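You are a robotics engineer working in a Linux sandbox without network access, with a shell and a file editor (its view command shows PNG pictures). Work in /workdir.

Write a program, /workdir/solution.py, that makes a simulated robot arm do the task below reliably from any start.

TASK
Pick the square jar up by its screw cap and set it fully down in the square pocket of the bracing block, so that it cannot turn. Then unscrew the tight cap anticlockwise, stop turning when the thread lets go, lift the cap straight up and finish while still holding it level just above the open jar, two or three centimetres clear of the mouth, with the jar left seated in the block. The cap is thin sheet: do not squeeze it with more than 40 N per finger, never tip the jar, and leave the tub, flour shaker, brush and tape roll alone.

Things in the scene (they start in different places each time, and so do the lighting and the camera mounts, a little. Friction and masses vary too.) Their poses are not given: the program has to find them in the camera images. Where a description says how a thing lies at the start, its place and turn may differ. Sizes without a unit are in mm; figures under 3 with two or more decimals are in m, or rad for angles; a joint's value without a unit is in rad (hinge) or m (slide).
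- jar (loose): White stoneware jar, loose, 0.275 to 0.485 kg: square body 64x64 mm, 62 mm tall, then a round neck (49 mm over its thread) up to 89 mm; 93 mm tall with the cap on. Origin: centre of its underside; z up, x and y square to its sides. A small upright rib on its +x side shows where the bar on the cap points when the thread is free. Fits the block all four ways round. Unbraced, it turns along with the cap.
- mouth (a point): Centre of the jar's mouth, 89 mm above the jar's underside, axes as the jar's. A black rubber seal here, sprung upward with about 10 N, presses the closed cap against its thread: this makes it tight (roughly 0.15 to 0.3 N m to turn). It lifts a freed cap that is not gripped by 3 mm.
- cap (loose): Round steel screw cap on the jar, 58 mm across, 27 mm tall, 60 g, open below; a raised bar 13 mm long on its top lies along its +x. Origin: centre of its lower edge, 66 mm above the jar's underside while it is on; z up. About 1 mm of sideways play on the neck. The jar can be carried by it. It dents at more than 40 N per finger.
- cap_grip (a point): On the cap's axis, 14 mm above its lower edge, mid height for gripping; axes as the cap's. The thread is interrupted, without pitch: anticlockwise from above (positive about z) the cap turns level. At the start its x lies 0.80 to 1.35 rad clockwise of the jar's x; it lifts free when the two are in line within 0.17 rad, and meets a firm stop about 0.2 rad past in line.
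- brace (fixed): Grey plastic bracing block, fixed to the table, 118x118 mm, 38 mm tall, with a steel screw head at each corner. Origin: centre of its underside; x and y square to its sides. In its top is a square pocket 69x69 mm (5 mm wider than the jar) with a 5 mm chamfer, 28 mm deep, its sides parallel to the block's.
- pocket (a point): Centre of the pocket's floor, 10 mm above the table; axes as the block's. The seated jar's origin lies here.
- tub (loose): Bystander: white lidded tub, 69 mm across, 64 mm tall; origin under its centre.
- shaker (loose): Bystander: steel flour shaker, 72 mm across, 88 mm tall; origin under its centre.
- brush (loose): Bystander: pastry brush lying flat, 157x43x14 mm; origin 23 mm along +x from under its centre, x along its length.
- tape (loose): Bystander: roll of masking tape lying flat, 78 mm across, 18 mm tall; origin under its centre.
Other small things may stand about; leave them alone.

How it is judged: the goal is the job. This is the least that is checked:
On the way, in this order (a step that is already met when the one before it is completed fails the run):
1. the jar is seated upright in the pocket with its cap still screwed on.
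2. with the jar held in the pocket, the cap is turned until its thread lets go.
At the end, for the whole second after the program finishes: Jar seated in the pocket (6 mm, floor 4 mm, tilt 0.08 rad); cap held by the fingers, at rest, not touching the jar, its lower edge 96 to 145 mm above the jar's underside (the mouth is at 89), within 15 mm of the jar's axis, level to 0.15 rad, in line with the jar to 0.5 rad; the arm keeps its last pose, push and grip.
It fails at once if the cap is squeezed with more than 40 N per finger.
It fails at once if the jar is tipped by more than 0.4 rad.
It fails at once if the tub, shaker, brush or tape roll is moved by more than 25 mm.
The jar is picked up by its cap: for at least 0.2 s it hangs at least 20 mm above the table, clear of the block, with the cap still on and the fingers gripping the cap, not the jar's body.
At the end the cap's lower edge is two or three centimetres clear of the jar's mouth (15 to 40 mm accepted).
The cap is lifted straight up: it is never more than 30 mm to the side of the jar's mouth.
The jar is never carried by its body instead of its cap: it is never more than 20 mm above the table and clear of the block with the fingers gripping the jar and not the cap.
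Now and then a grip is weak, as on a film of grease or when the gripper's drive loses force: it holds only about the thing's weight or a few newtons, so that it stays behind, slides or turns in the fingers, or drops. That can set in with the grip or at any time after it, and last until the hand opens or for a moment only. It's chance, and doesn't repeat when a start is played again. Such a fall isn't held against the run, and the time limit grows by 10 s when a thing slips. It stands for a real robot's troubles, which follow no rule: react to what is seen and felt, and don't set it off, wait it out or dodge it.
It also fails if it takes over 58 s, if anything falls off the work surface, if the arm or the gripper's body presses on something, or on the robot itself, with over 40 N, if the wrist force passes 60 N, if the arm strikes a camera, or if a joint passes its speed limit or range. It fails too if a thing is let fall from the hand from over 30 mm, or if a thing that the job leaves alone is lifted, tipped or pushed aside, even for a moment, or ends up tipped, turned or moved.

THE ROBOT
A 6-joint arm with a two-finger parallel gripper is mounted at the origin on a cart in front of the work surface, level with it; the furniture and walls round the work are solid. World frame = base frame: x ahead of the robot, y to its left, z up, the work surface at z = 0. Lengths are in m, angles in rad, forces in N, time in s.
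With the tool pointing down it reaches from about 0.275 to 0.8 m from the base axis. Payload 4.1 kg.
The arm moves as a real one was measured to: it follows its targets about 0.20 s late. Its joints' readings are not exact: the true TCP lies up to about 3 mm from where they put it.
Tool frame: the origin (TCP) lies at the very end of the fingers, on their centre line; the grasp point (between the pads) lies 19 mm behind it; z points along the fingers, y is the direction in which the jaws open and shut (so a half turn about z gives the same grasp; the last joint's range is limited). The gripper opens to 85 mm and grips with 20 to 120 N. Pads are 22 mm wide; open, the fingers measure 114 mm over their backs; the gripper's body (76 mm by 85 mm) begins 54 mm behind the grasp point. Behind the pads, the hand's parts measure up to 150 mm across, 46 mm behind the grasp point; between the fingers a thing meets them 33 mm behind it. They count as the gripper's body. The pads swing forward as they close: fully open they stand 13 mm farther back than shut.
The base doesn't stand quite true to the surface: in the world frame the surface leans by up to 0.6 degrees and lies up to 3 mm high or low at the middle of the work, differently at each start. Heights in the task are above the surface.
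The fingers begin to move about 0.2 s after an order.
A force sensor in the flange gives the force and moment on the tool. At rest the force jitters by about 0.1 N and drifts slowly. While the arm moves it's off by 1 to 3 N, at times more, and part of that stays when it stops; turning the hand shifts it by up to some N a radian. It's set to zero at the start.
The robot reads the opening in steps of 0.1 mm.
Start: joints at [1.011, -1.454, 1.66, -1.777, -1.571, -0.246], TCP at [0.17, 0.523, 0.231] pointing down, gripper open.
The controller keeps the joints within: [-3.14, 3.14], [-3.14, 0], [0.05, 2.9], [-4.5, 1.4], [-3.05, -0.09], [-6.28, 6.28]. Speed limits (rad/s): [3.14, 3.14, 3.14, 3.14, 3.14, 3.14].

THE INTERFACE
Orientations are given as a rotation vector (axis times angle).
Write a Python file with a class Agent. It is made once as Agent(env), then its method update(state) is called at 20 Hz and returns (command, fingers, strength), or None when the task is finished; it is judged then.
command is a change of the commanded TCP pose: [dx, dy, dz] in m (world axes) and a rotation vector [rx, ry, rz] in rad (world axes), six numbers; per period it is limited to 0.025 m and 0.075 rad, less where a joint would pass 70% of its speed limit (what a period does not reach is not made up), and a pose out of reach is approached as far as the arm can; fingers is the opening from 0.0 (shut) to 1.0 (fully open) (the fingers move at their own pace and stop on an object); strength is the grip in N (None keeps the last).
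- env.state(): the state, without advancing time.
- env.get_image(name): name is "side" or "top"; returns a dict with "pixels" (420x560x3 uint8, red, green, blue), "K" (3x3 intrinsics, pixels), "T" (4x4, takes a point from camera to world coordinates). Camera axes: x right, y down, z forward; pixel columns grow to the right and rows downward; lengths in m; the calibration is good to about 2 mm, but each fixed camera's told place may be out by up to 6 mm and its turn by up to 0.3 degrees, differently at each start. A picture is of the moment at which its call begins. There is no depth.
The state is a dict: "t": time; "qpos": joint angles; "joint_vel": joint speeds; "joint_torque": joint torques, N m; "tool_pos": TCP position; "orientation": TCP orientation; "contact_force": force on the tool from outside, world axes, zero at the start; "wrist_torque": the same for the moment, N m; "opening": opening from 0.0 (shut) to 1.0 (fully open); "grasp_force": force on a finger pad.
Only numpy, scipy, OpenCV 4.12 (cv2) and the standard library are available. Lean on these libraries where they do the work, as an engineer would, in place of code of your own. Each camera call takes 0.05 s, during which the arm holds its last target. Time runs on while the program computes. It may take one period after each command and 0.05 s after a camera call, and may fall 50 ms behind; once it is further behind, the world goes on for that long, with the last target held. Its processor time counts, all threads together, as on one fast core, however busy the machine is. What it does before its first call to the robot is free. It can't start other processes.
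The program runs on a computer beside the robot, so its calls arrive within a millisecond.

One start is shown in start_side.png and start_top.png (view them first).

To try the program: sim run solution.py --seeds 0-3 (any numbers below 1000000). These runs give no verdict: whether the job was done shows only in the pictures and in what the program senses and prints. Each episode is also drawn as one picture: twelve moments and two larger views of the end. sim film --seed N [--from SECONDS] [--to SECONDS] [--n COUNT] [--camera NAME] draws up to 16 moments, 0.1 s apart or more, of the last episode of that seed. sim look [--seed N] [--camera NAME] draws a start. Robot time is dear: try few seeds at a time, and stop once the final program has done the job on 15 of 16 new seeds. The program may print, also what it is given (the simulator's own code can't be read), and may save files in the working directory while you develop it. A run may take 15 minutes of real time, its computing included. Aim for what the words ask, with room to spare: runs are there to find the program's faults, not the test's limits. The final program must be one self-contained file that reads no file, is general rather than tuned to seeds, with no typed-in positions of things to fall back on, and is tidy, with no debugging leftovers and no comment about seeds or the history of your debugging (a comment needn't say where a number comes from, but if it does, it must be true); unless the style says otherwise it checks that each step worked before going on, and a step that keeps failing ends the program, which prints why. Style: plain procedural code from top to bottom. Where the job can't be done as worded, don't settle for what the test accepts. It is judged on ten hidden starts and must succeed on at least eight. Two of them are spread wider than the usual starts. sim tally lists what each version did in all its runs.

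View /workdir/start_side.png

View /workdir/start_top.png

```bash
cd /workdir; ls -la; sim --help; sim run --help; sim look --help; nproc; python3 -c "import cv2,scipy,sys;print(cv2.__version__,scipy.__version__,sys.version)"
```

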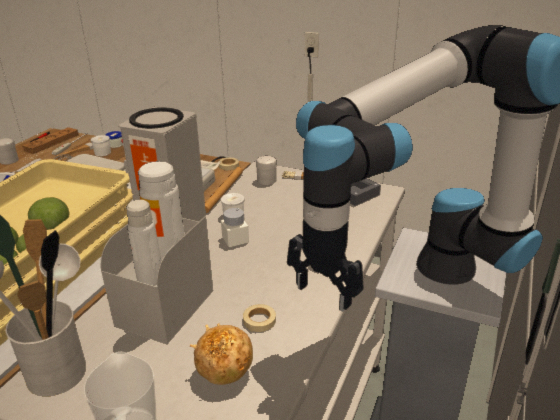

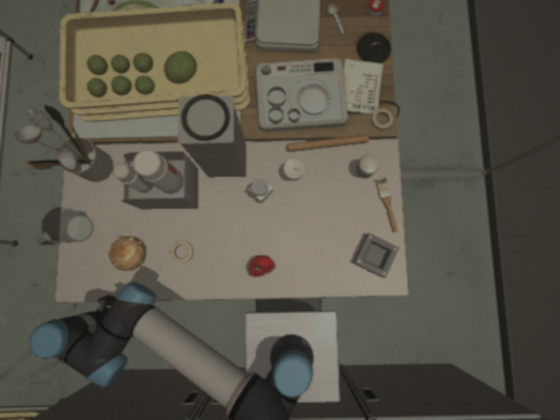

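```text
total 664
drwxr-xr-x  3 agent agent   4096 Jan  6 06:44 .
drwxr-xr-x 23 root  root    4096 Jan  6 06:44 ..
drwxr-xr-x  2 agent agent   4096 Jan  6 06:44 pics
-rw-r--r--  1 agent agent 378514 Jan  1  1970 start_side.png
-rw-r--r--  1 agent agent 282792 Jan  1  1970 start_top.png
usage: sim [-h] {run,look,film,tally} ...

positional arguments:
  {run,look,film,tally}

options:
  -h, --help            show this help message and exit
usage: sim run [-h] [--seeds SEEDS] [--film] program

positional arguments:
  program

options:
  -h, --help     show this help message and exit
  --seeds SEEDS
  --film
usage: sim look [-h] [--seed SEED] [--camera CAMERA]

options:
  -h, --help       show this help message and exit
  --seed SEED
  --camera CAMERA
4
4.12.0 1.16.1 3.13.15 (main, Aug  5 2026, 12:25:43) [GCC 15.3.0]
```

```bash
cd /workdir; sim look --seed 1; sim look --seed 2 --camera top; ls -la pics; sim tally; sim film --help
```

```text
picture: /workdir/pics/look_1.png
picture: /workdir/pics/look_2.png
total 672
drwxr-xr-x 2 agent agent   4096 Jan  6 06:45 .
drwxr-xr-x 3 agent agent   4096 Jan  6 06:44 ..
-rw-r--r-- 1 agent agent 377152 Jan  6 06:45 look_1.png
-rw-r--r-- 1 agent agent 295179 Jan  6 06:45 look_2.png
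no runs yet
usage: sim film [-h] [--seed SEED] [--from START] [--to STOP] [--n N]
                [--camera CAMERA]

options:
  -h, --help       show this help message and exit
  --seed SEED
  --from START
  --to STOP
  --n N
  --camera CAMERA
```

```bash
cd /workdir; mkdir -p looks; for s in 1 2 3 4 5 6 7 8; do for c in top side; do sim look --seed $s --camera $c >/dev/null; cp pics/look_$s.png looks/${c}_$s.png; done; done
python3 -c "
import cv2,numpy as np
for c in ['top','side']:
    ims=[cv2.imread(f'looks/{c}_{s}.png') for s in range(1,9)]
    print(ims[0].shape)
    ims.append(cv2.imread(f'start_{c}.png'))
    cv2.imwrite(f'looks/all_{c}.png',np.vstack([np.hstack(ims[i:i+3]) for i in (0,3,6)]))
"
```

View /workdir/looks/all_top.png

View /workdir/looks/all_side.png

```text
(420, 560, 3)
(420, 560, 3)
```

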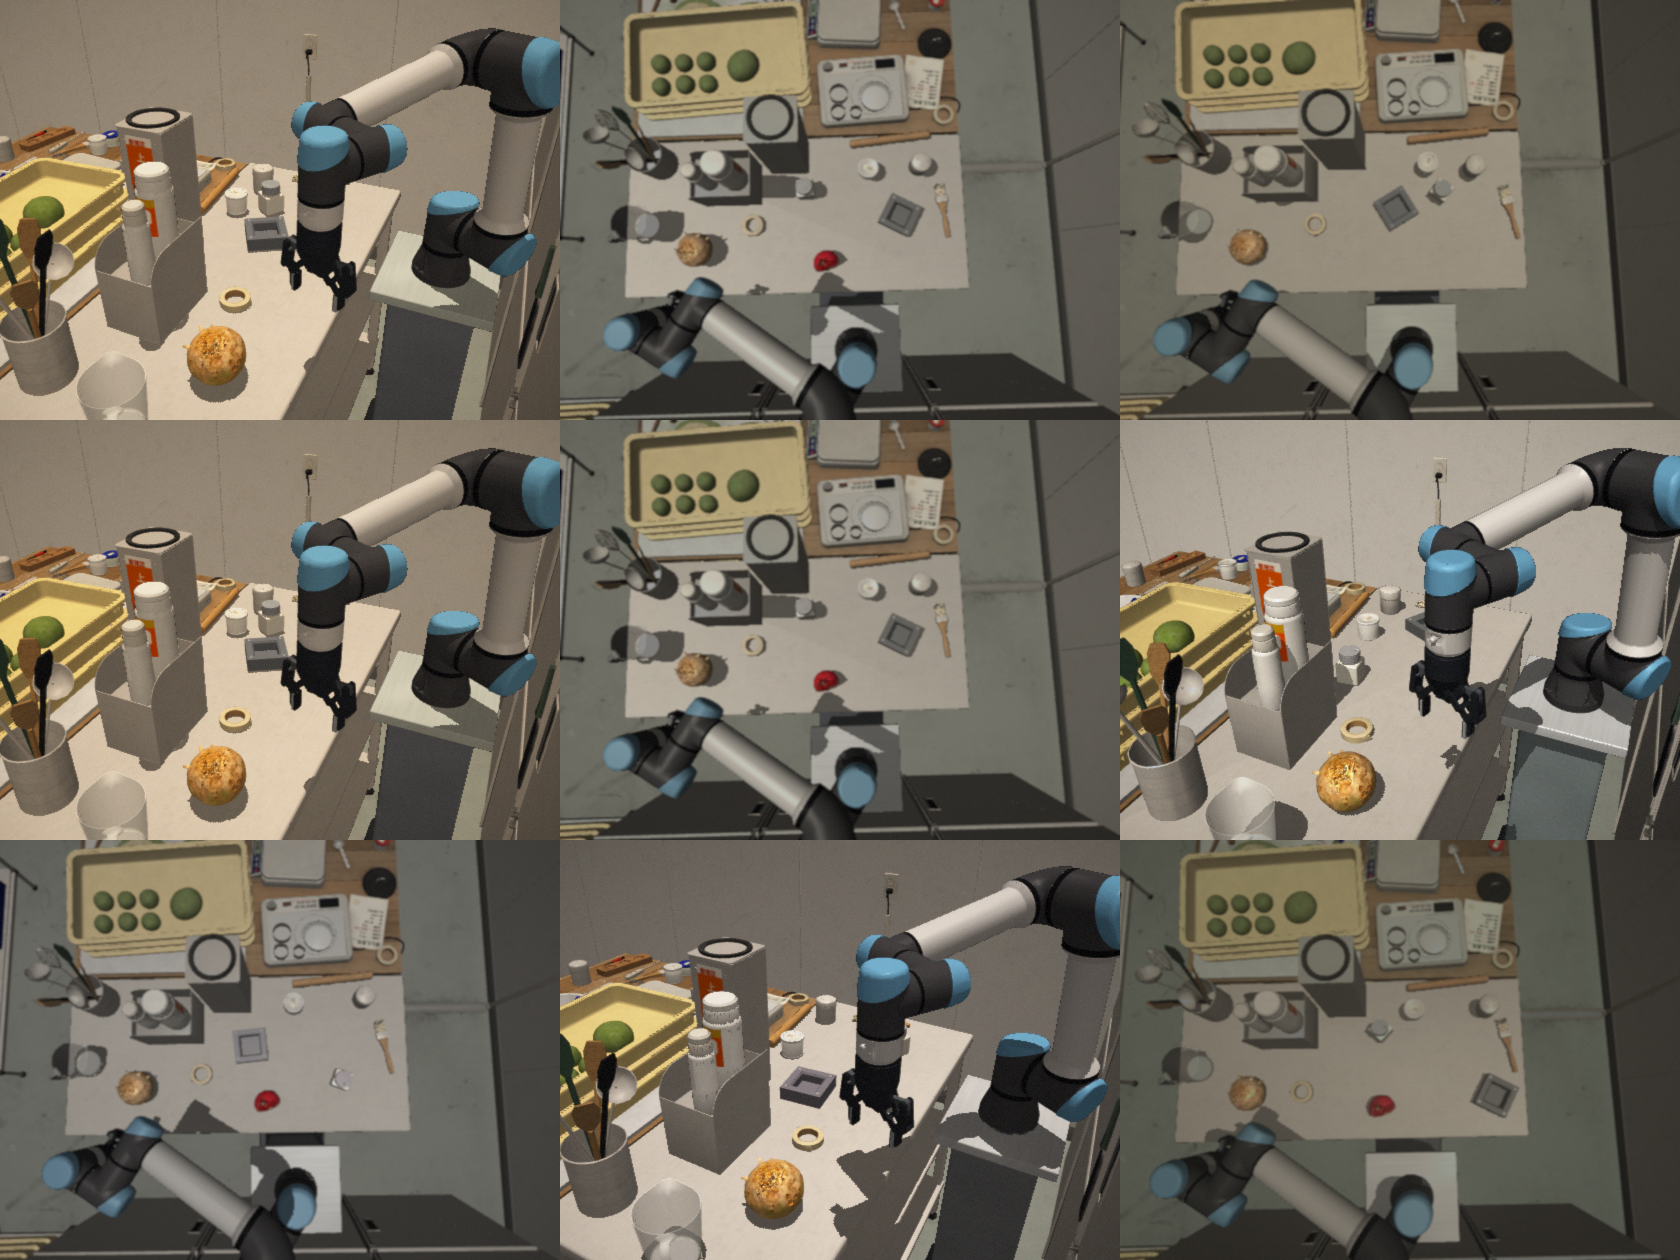

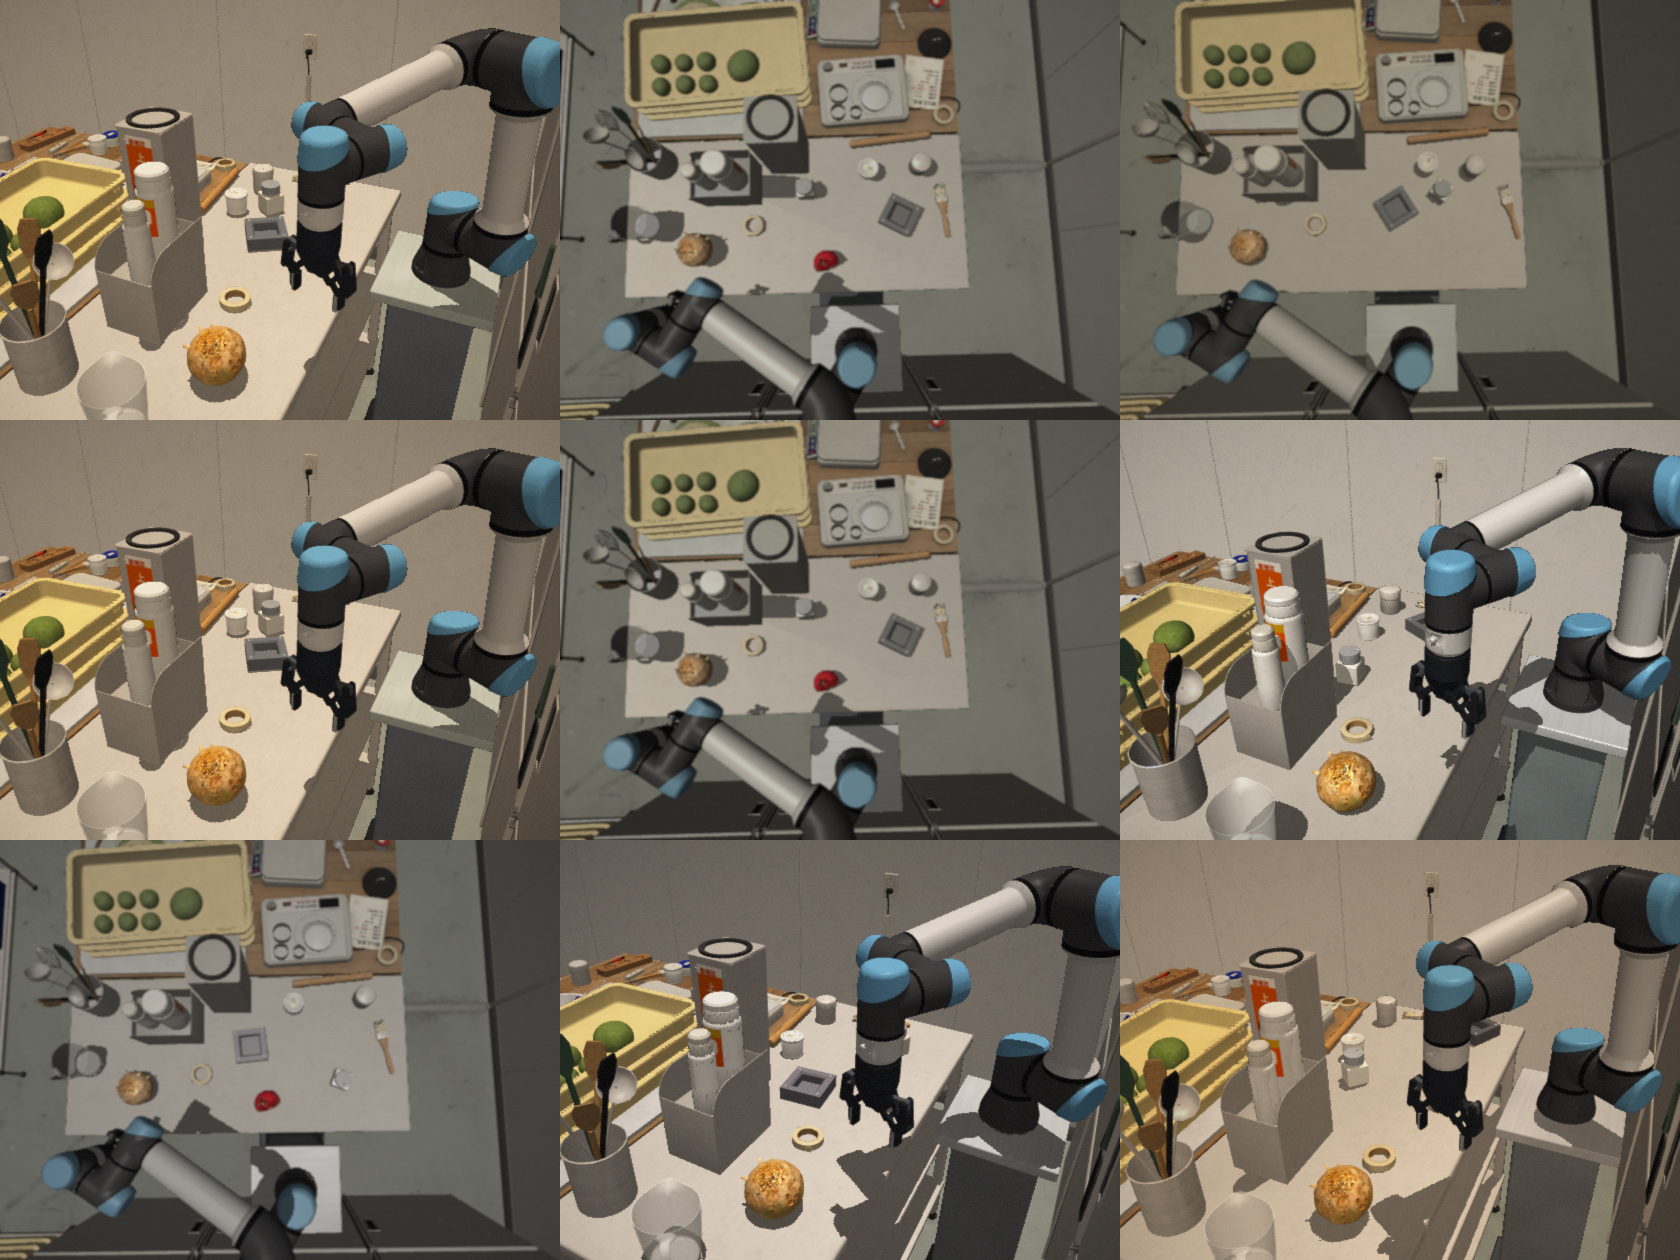

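```bash
cd /workdir; ls pics; for s in 1 2 3 4 5 6 7 8; do i=$((2*s+1)); cp pics/look_$i.png looks/top_$s.png; cp pics/look_$((i+1)).png looks/side_$s.png; done
for s in $(seq 9 24); do for c in top side; do p=$(sim look --seed $s --camera $c | sed 's/picture: //'); cp $p looks/${c}_$s.png; done; done
python3 -c "
import cv2,numpy as np
for c,(y0,y1,x0,x1) in [('top',(120,310,160,420)),('side',(130,320,160,420))]:
    ims=[cv2.resize(cv2.imread(f'looks/{c}_{s}.png')[y0:y1,x0:x1],None,fx=1.6,fy=1.6,interpolation=cv2.INTER_CUBIC) for s in range(1,25)]
    cv2.imwrite(f'looks/all_{c}.png',np.vstack([np.hstack(ims[i:i+4]) for i in range(0,24,4)]))
"
```

View /workdir/looks/all_top.png

View /workdir/looks/all_side.png

```text
look_1.png
look_10.png
look_11.png
look_12.png
look_13.png
look_14.png
look_15.png
look_16.png
look_17.png
look_18.png
look_2.png
look_3.png
look_4.png
look_5.png
look_6.png
look_7.png
look_8.png
look_9.png
```

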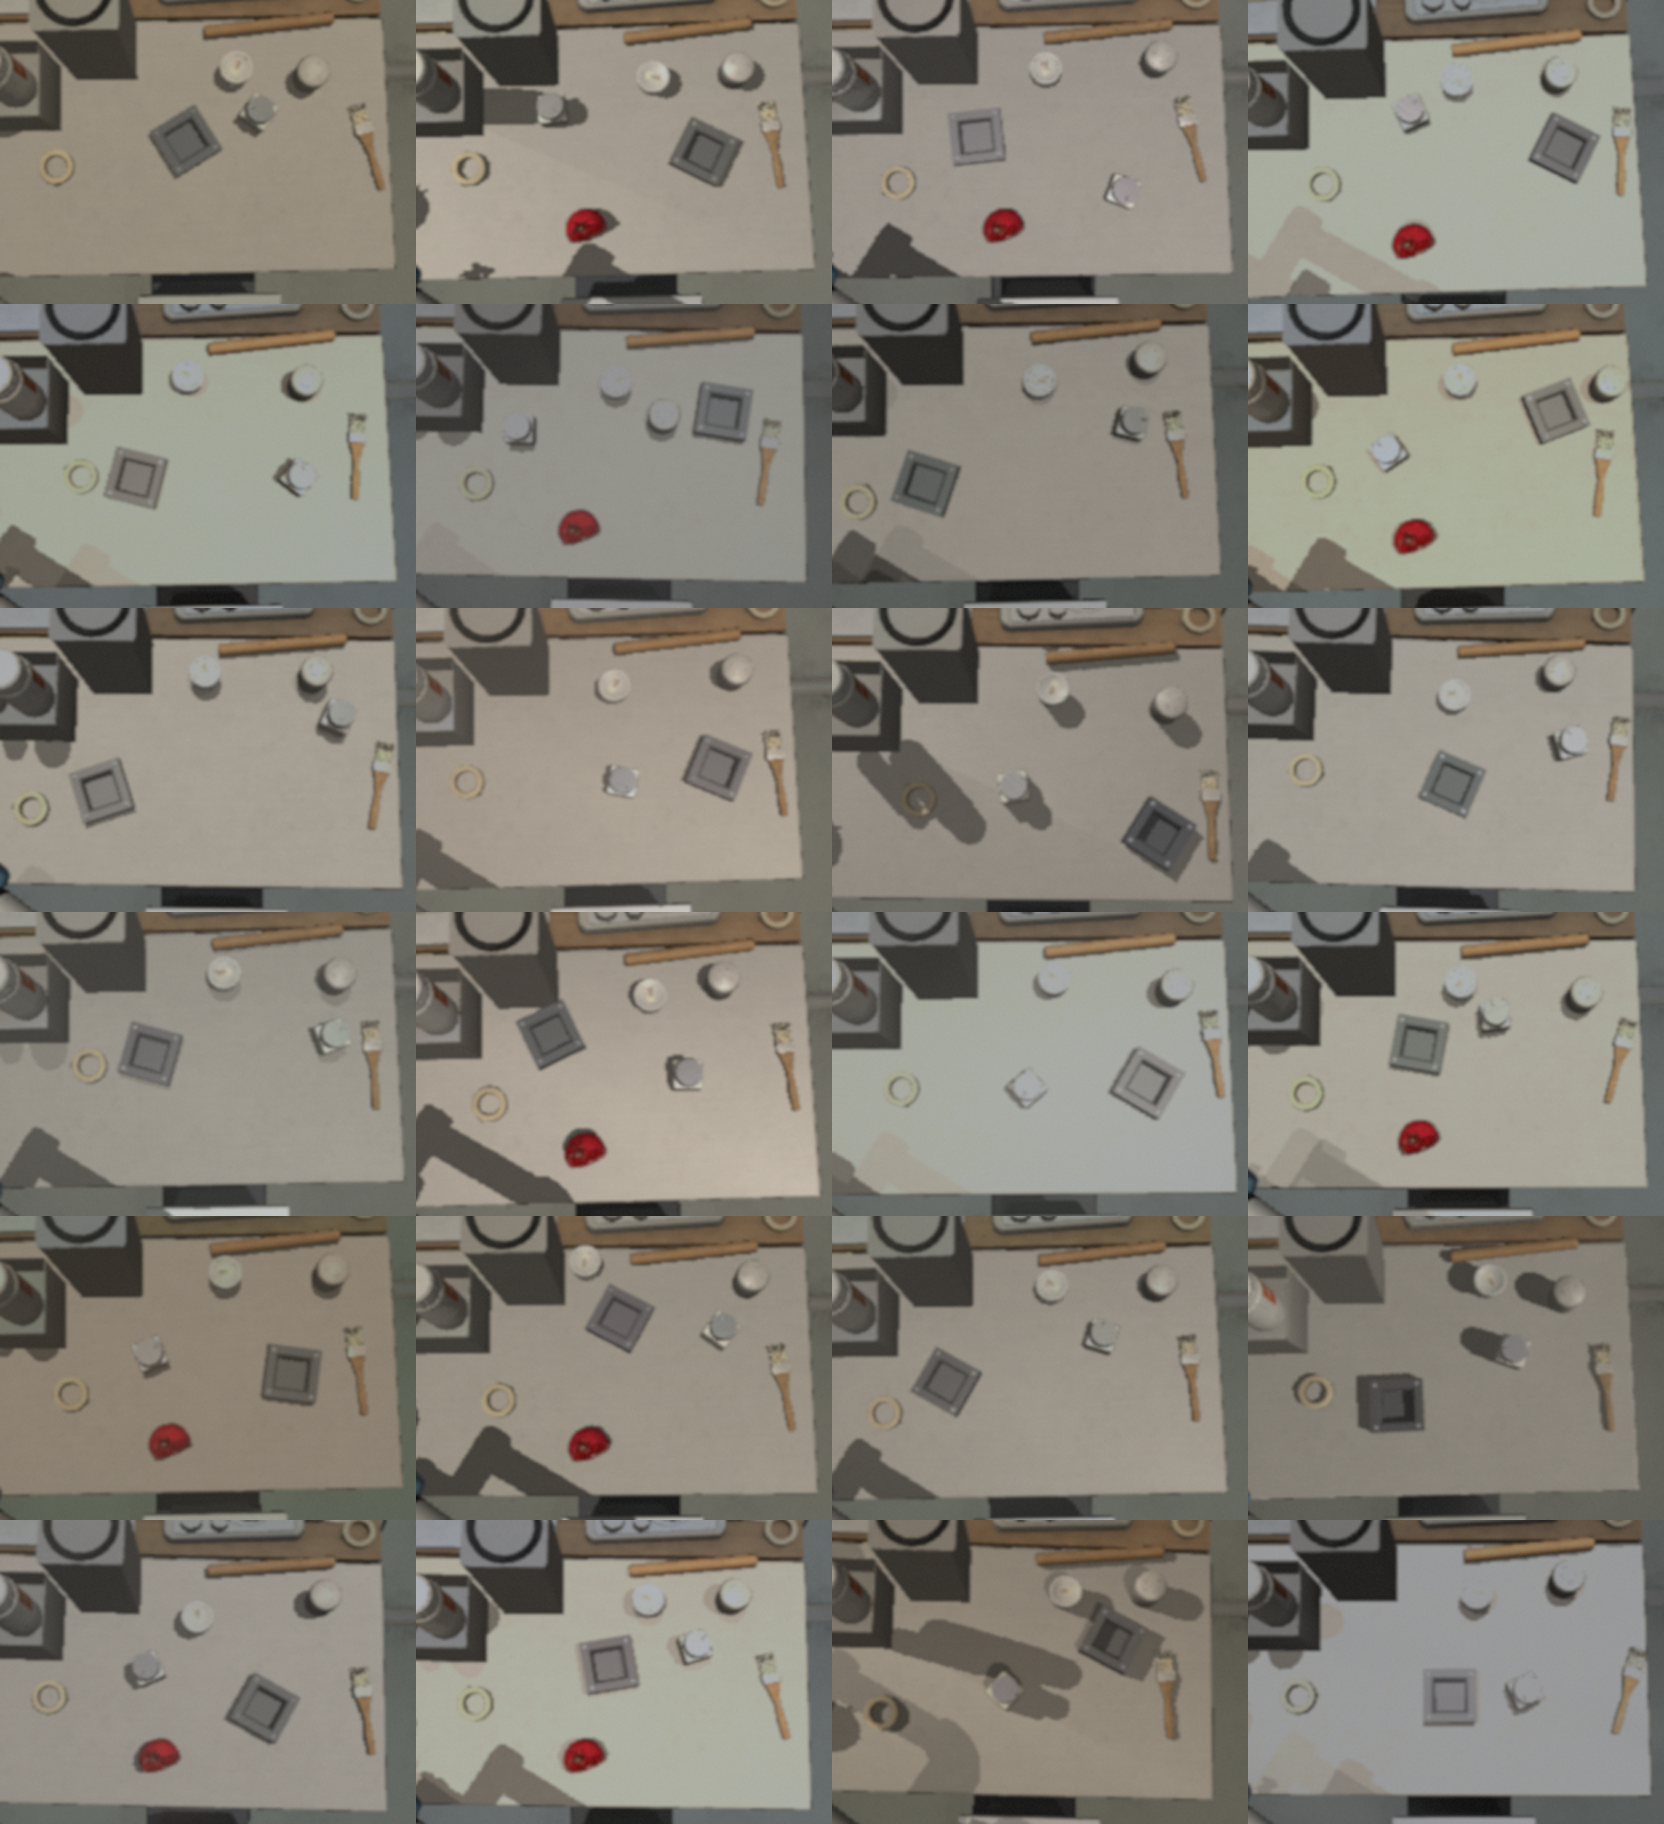

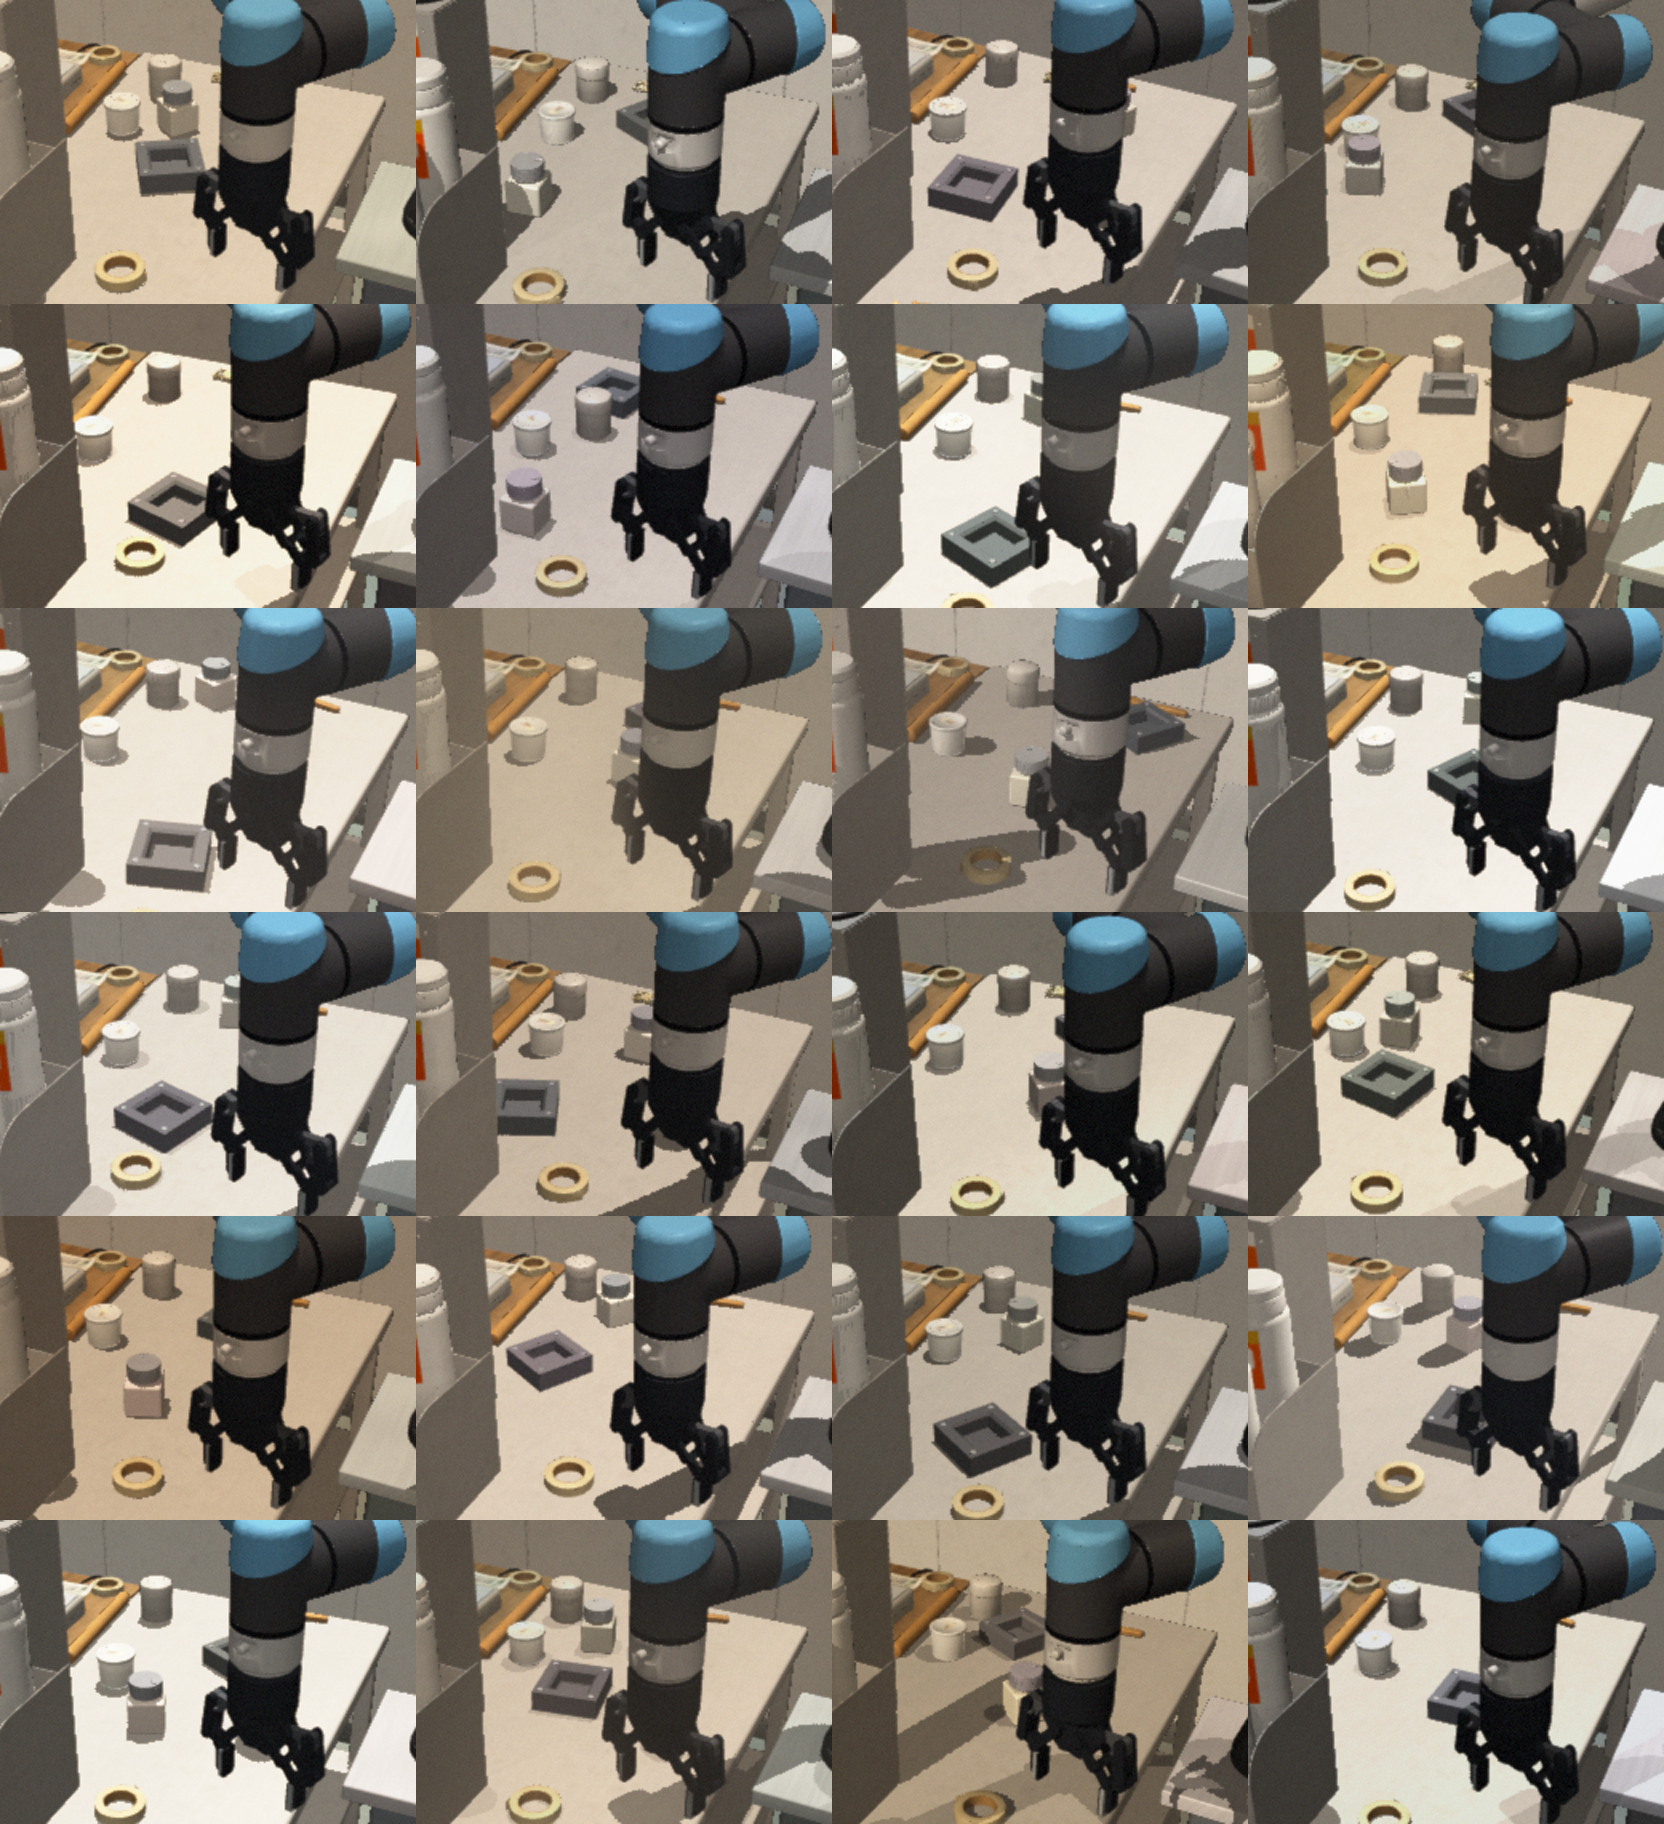

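```bash
cd /workdir; mkdir -p data; cat > collect.py <<'E'
import numpy as np, pickle, glob
from scipy.spatial.transform import Rotation as R
class Agent:
    def __init__(s,env): s.env=env; s.g=s.run()
    def update(s,st):
        s.st=st
        return next(s.g,None)
    def run(s):
        d={'top':s.env.get_image('top'),'side0':s.env.get_image('side'),'log':[]}
        p=np.array(s.st['tool_pos']); print(s.st)
        p0=p.copy(); g=np.array([0.33,0.10,0.36]); N=30
        for i in range(N+8):
            u=min(1,(i+1)/N); u=u*u*(3-2*u); q=p0+(g-p0)*u
            yield np.r_[q-p,0,0,0],1.0,30
            p=q; d['log'].append((p.copy(),s.st))
        d['side']=s.env.get_image('side'); d['top1']=s.env.get_image('top')
        n=len(glob.glob('/workdir/data/*.pkl'))
        pickle.dump(d,open(f'/workdir/data/{n:03d}.pkl','wb'))
E
sim run collect.py --seeds 14; ls data; python3 -c "
import pickle,numpy as np,cv2
np.set_printoptions(precision=4,suppress=True,linewidth=200)
d=pickle.load(open('data/000.pkl','rb'))
for k in ['top','side']: print(d[k]['K'],d[k]['T'],d[k].keys())
for p,s in d['log']: print(round(s['t'],3),p,np.array(s['tool_pos']),np.array(s['contact_force']),np.array(s['wrist_torque']))
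cv2.imwrite('v.png',cv2.resize(np.hstack([d['side']['pixels'],d['top1']['pixels']])[...,::-1],None,fx=1.6,fy=1.6))
"
```

View /workdir/v.png

```text
seed 14: stopped at 0.81 s: the arm or the gripper's body pressed on something with over 40 N (arm upper on fridge_c0) (0.81 s)
  peaks (forces smoothed over 0.04 s; joint_speed as a share of its limit): {'wrist_N': 5.75, 'joint_speed': 0.26}
  printed:
    {'t': 0.0, 'qpos': array([ 1.010892, -1.453488,  1.659984, -1.777296, -1.570764, -0.246096]), 'joint_vel': array([-0.00044382, -0.00025915, -0.00082053, -0.00188191,  0.00264852,
            0.00030021]), 'joint_torque': array([ 1.45153348e-01, -2.80480495e+01, -2.26714421e+01, -2.50746161e+00,
            1.40433445e-02,  3.44539971e-03]), 'tool_pos': array([0.1697529 , 0.52313837, 0.23130707]), 'orientation': array([-2.54125242e+00, -1.84700934e+00,  1.35946768e-05]), 'contact_force': array([0., 0., 0.]), 'wrist_torque': array([0.00588135, 0.00178998, 0.00452775]), 'grasp_force': 0.0, 'opening': 0.9995081967213115}
seed 14 drawn, picture: /workdir/pics/film_1_14.png
1 run
Traceback (most recent call last):
  File "<string>", line 4, in <module>
    d=pickle.load(open('data/000.pkl','rb'))
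                  ~~~~^^^^^^^^^^^^^^^^^^^^^
FileNotFoundError: [Errno 2] No such file or directory: 'data/000.pkl'
```

```text
The path /workdir/v.png does not exist. Please provide a valid path.
```

View /workdir/pics/film_1_14.png

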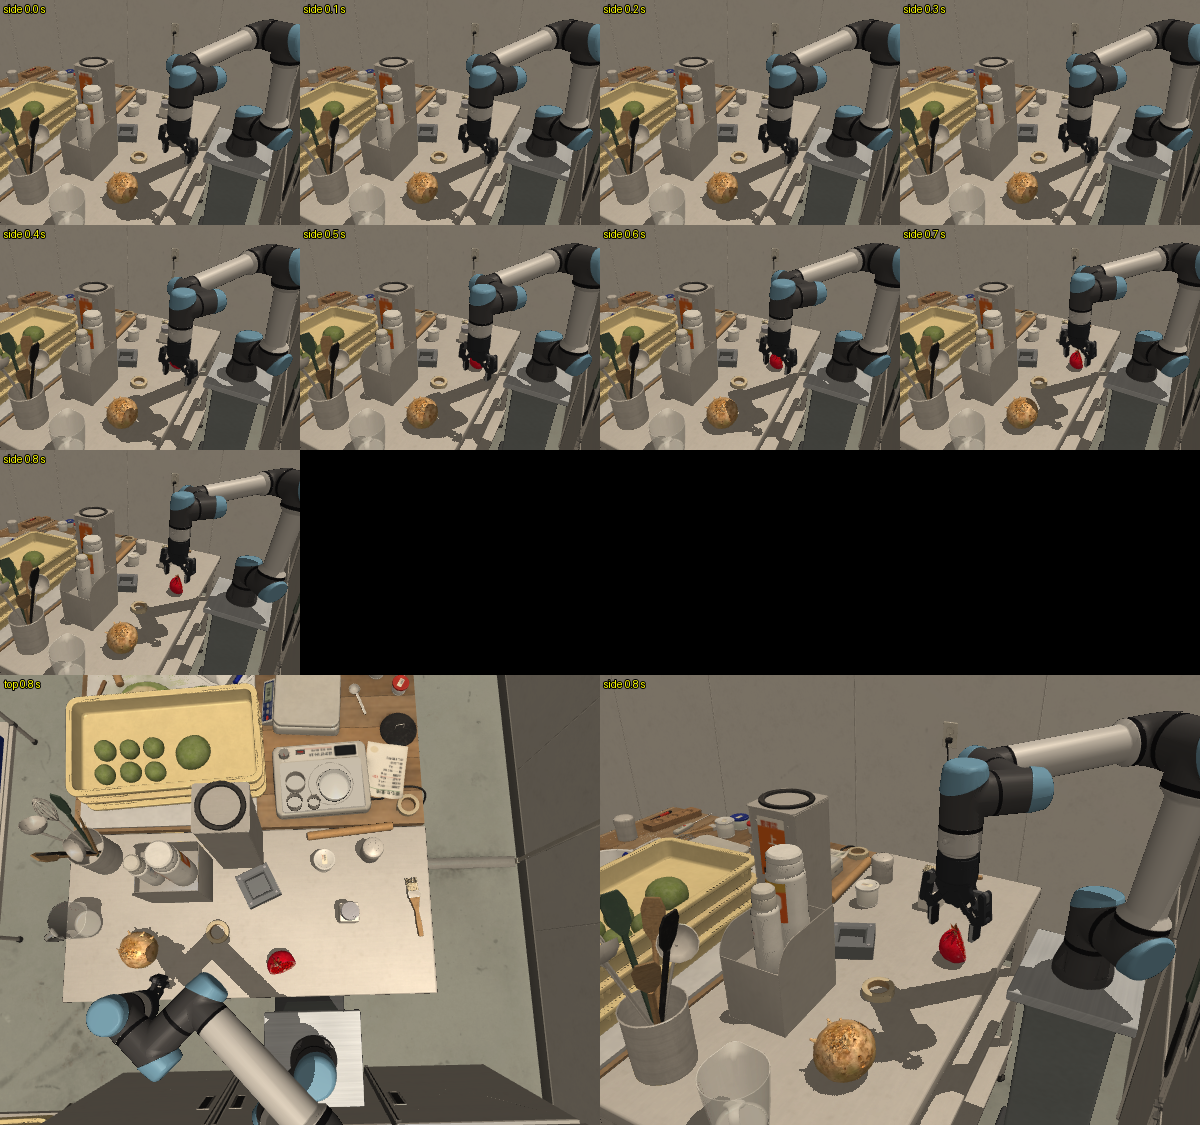

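```bash
cd /workdir; cat > kin.py <<'E'
import numpy as np
np.set_printoptions(precision=4,suppress=True,linewidth=200)
def fk(q,d=(0.1625,0,0,0.1333,0.0997,0.0996),a=(0,-.425,-.3922,0,0,0)):
    al=(np.pi/2,0,0,np.pi/2,-np.pi/2,0); T=np.diag([-1.,-1,1,1]); o=[]
    for i in range(6):
        c,s,ca,sa=np.cos(q[i]),np.sin(q[i]),np.cos(al[i]),np.sin(al[i])
        T=T@np.array([[c,-s*ca,s*sa,a[i]*c],[s,c*ca,-c*sa,a[i]*s],[0,sa,ca,d[i]],[0,0,0,1]]); o.append(T)
    return o
def ik(p,L=0.257):
    r=np.hypot(p[0],p[1]); q1=np.arctan2(p[1],p[0])-np.arcsin(.1333/r)
    u=np.sqrt(r*r-.1333**2)-.0997; w=p[2]+L+.0996-.1625; D=np.hypot(u,w)
    el=np.arctan2(w,u)+np.arccos((.425**2+D*D-.3922**2)/(2*.425*D))
    e=.425*np.cos(el)
    return q1,-el,e*np.cos(q1)+.138*-np.sin(q1),e*np.sin(q1)+.138*np.cos(q1)
if __name__=='__main__':
    q=[1.010892, -1.453488,  1.659984, -1.777296, -1.570764, -0.246096]
    for T in fk(q): print(T[:3,3])
    print(fk(q)[-1])
E
python3 kin.py
sed -i 's/g=np.array(\[0.33,0.10,0.36\]); N=30/g=p+[0,0,0]; N=0/; s/range(N+8)/range(0)/' collect.py; sim run collect.py --seeds 14 | head -3;python3 -c "
import pickle,numpy as np,cv2
np.set_printoptions(precision=4,suppress=True,linewidth=200)
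d=pickle.load(open('data/000.pkl','rb'))
for k in ['top','side']: print(d[k]['K'],d[k]['T'],d[k].keys())
cv2.imwrite('v.png',cv2.resize(np.hstack([d['side']['pixels'],d['top1']['pixels']])[...,::-1],None,fx=1.6,fy=1.6))
"
```

View /workdir/v.png

```text
[0.     0.     0.1625]
[0.0264 0.0421 0.5846]
[0.2303 0.3674 0.5042]
[0.1173 0.4382 0.5042]
[0.1703 0.5227 0.5042]
[0.1703 0.5227 0.4046]
[[ 0.9512 -0.3087 -0.      0.1703]
 [-0.3087 -0.9512  0.      0.5227]
 [-0.     -0.     -1.      0.4046]
 [ 0.      0.      0.      1.    ]]
seed 14: ran (1.5 s)
  peaks (forces smoothed over 0.04 s; joint_speed as a share of its limit): {'wrist_N': 0.02, 'joint_speed': 0.0}
  printed:
[[381.0693   0.     283.01  ]
 [  0.     381.0693 209.5942]
 [  0.       0.       1.    ]] [[-0.0217 -0.9882  0.1516  0.3105]
 [-0.9998  0.0222  0.0016  0.035 ]
 [-0.005  -0.1516 -0.9884  1.3774]
 [ 0.      0.      0.      1.    ]] dict_keys(['pixels', 'K', 'T'])
[[531.5248   0.     272.4063]
 [  0.     531.5248 212.4768]
 [  0.       0.       1.    ]] [[-0.9    -0.2285  0.3711 -0.0609]
 [-0.4352  0.4255 -0.7935  1.2442]
 [ 0.0235 -0.8756 -0.4824  0.8276]
 [ 0.      0.      0.      1.    ]] dict_keys(['pixels', 'K', 'T'])
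```

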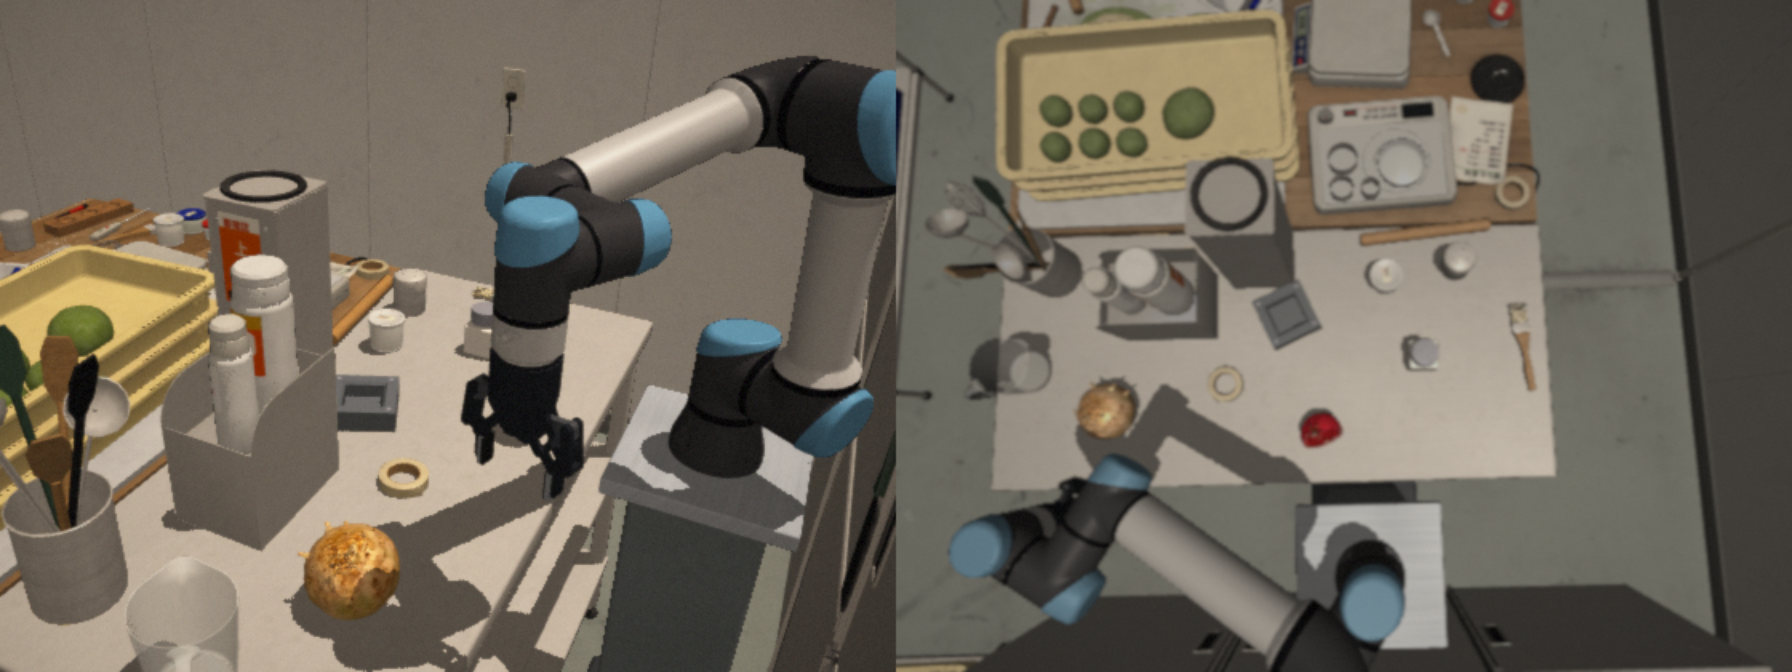

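```bash
cd /workdir; cat > g.py <<'E'
import pickle,numpy as np
from kin import *
d=pickle.load(open('data/000.pkl','rb'))
def ray(c,u,v):
    I=d[c]; u=(u-(896 if c=='top' else 0))/1.6; v/=1.6
    r=I['T'][:3,:3]@np.linalg.solve(I['K'],[u,v,1]); return I['T'][:3,3],r/np.linalg.norm(r)
def onz(c,u,v,z): o,r=ray(c,u,v); return o+r*(z-o[2])/r[2]
def tri(a,b):
    (o,r),(p,s)=ray('side',*a),ray('top',*b); t=np.linalg.lstsq(np.c_[r,-s],p-o,rcond=None)[0]; return o+r*t[0],p+s*t[1]
print('box top',tri((263,185),(1228,192)))
print('bottle',tri((259,265),(1138,268)),tri((228,322),(1100,280)))
print('box corners bottom',onz('top',1290,285,0),onz('top',1228,285,0))
print('box top corners',[onz('top',*p,.32) for p in [(1187,236),(1275,233),(1272,160)]])
print('caddy',[onz('top',*p,0) for p in [(1217,337),(1115,337),(1215,260)]],onz('side',262,545,0),onz('side',338,468,0))
print('block',onz('top',1287,315,.038),'jar',onz('top',1425,352,.093),'pepper',onz('top',1320,428,.04), 'tub',onz('top',1386,273,.064),'shaker',onz('top',1458,258,.088))
print('table',[onz('top',*p,0) for p in [(995,488),(1555,475),(1540,230)]])
print('fridge',[onz('top',*p,-.85) for p in [(1100,595),(1620,588)]])
p0=np.array([.17,.523,.231]);g=np.array([.33,.1,.36])
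for u in np.arange(0,.6,.1): print(p0+(g-p0)*u,np.array(ik(p0+(g-p0)*u,.173)))
for p in [(.35,.4,.25),(.42,.25,.25),(.42,.25,.3),(.45,.1,.3),(.45,0,.35),(.4,0,.2),(.36,-.25,.2),(.4,.1,.2),(.35,0,.2),(.48,0,.36),(.5,-.1,.4),(.3,.45,.4),(.2,.6,.45)]: print(p,np.array(ik(p,.173)))
E
python3 g.py
```

```text
box top (array([0.7079, 0.2341, 0.4047]), array([0.7074, 0.2338, 0.4045]))
bottle (array([0.5981, 0.4004, 0.3603]), array([0.5926, 0.3975, 0.3577])) (array([0.5897, 0.4841, 0.3148]), array([0.5845, 0.4814, 0.3123]))
box corners bottom [0.6429 0.1709 0.    ] [0.6462 0.3146 0.    ]
box top corners [array([0.6604, 0.3243, 0.32  ]), array([0.6623, 0.1657, 0.32  ]), array([0.8017, 0.1707, 0.32  ])]
caddy [array([0.5248, 0.3388, 0.    ]), array([0.5301, 0.5724, 0.    ]), array([0.7066, 0.3454, 0.    ])] [0.5316 0.5308 0.    ] [0.5296 0.3329 0.    ]
block [0.5651 0.1743 0.038 ] jar [ 0.4682 -0.1237  0.093 ] pepper [0.3138 0.1041 0.04  ] tub [ 0.6498 -0.0482  0.064 ] shaker [ 0.6736 -0.2046  0.088 ]
table [array([0.1986, 0.8255, 0.    ]), array([ 0.2003, -0.4104,  0.    ]), array([ 0.7615, -0.4162,  0.    ])]
fridge [array([-0.2412,  0.9232, -0.85  ]), array([-0.2551, -0.8823, -0.85  ])]
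[0.17  0.523 0.231] [ 1.0117 -1.4527 -0.0904  0.1157]
[0.186  0.4807 0.2439] [ 0.94   -1.5415 -0.1041  0.0914]
[0.202  0.4384 0.2568] [ 0.8592 -1.6267 -0.12    0.0721]
[0.218  0.3961 0.2697] [ 0.7684 -1.707  -0.1374  0.0591]
[0.234  0.3538 0.2826] [ 0.6668 -1.7806 -0.1549  0.0537]
[0.25   0.3115 0.2955] [ 0.5542 -1.8457 -0.1707  0.0566]
(0.35, 0.4, 0.25) [ 0.5985 -1.5052 -0.0547  0.1297]
(0.42, 0.25, 0.25) [ 0.2607 -1.6092 -0.0513  0.1291]
(0.42, 0.25, 0.3) [ 0.2607 -1.6211 -0.0562  0.1278]
(0.45, 0.1, 0.3) [-0.0747 -1.6897 -0.04    0.1414]
(0.45, 0, 0.35) [-0.3007 -1.7127 -0.0165  0.1496]
(0.4, 0, 0.2) [-0.3397 -1.8109 -0.0493  0.1638]
(0.36, -0.25, 0.2) [-0.916  -1.7086  0.0739  0.1303]
(0.4, 0.1, 0.2) [-0.0842 -1.7774 -0.0753  0.1448]
(0.35, 0, 0.2) [-0.3907 -1.9547 -0.0946  0.1882]
(0.48, 0, 0.36) [-0.2814 -1.6369  0.0114  0.1404]
(0.5, -0.1, 0.4) [-0.4619 -1.5481  0.0701  0.1192]
(0.3, 0.45, 0.4) [ 0.7338 -1.4717 -0.0612  0.1307]
(0.2, 0.6, 0.45) [ 1.0367 -1.1741 -0.0352  0.2116]
```

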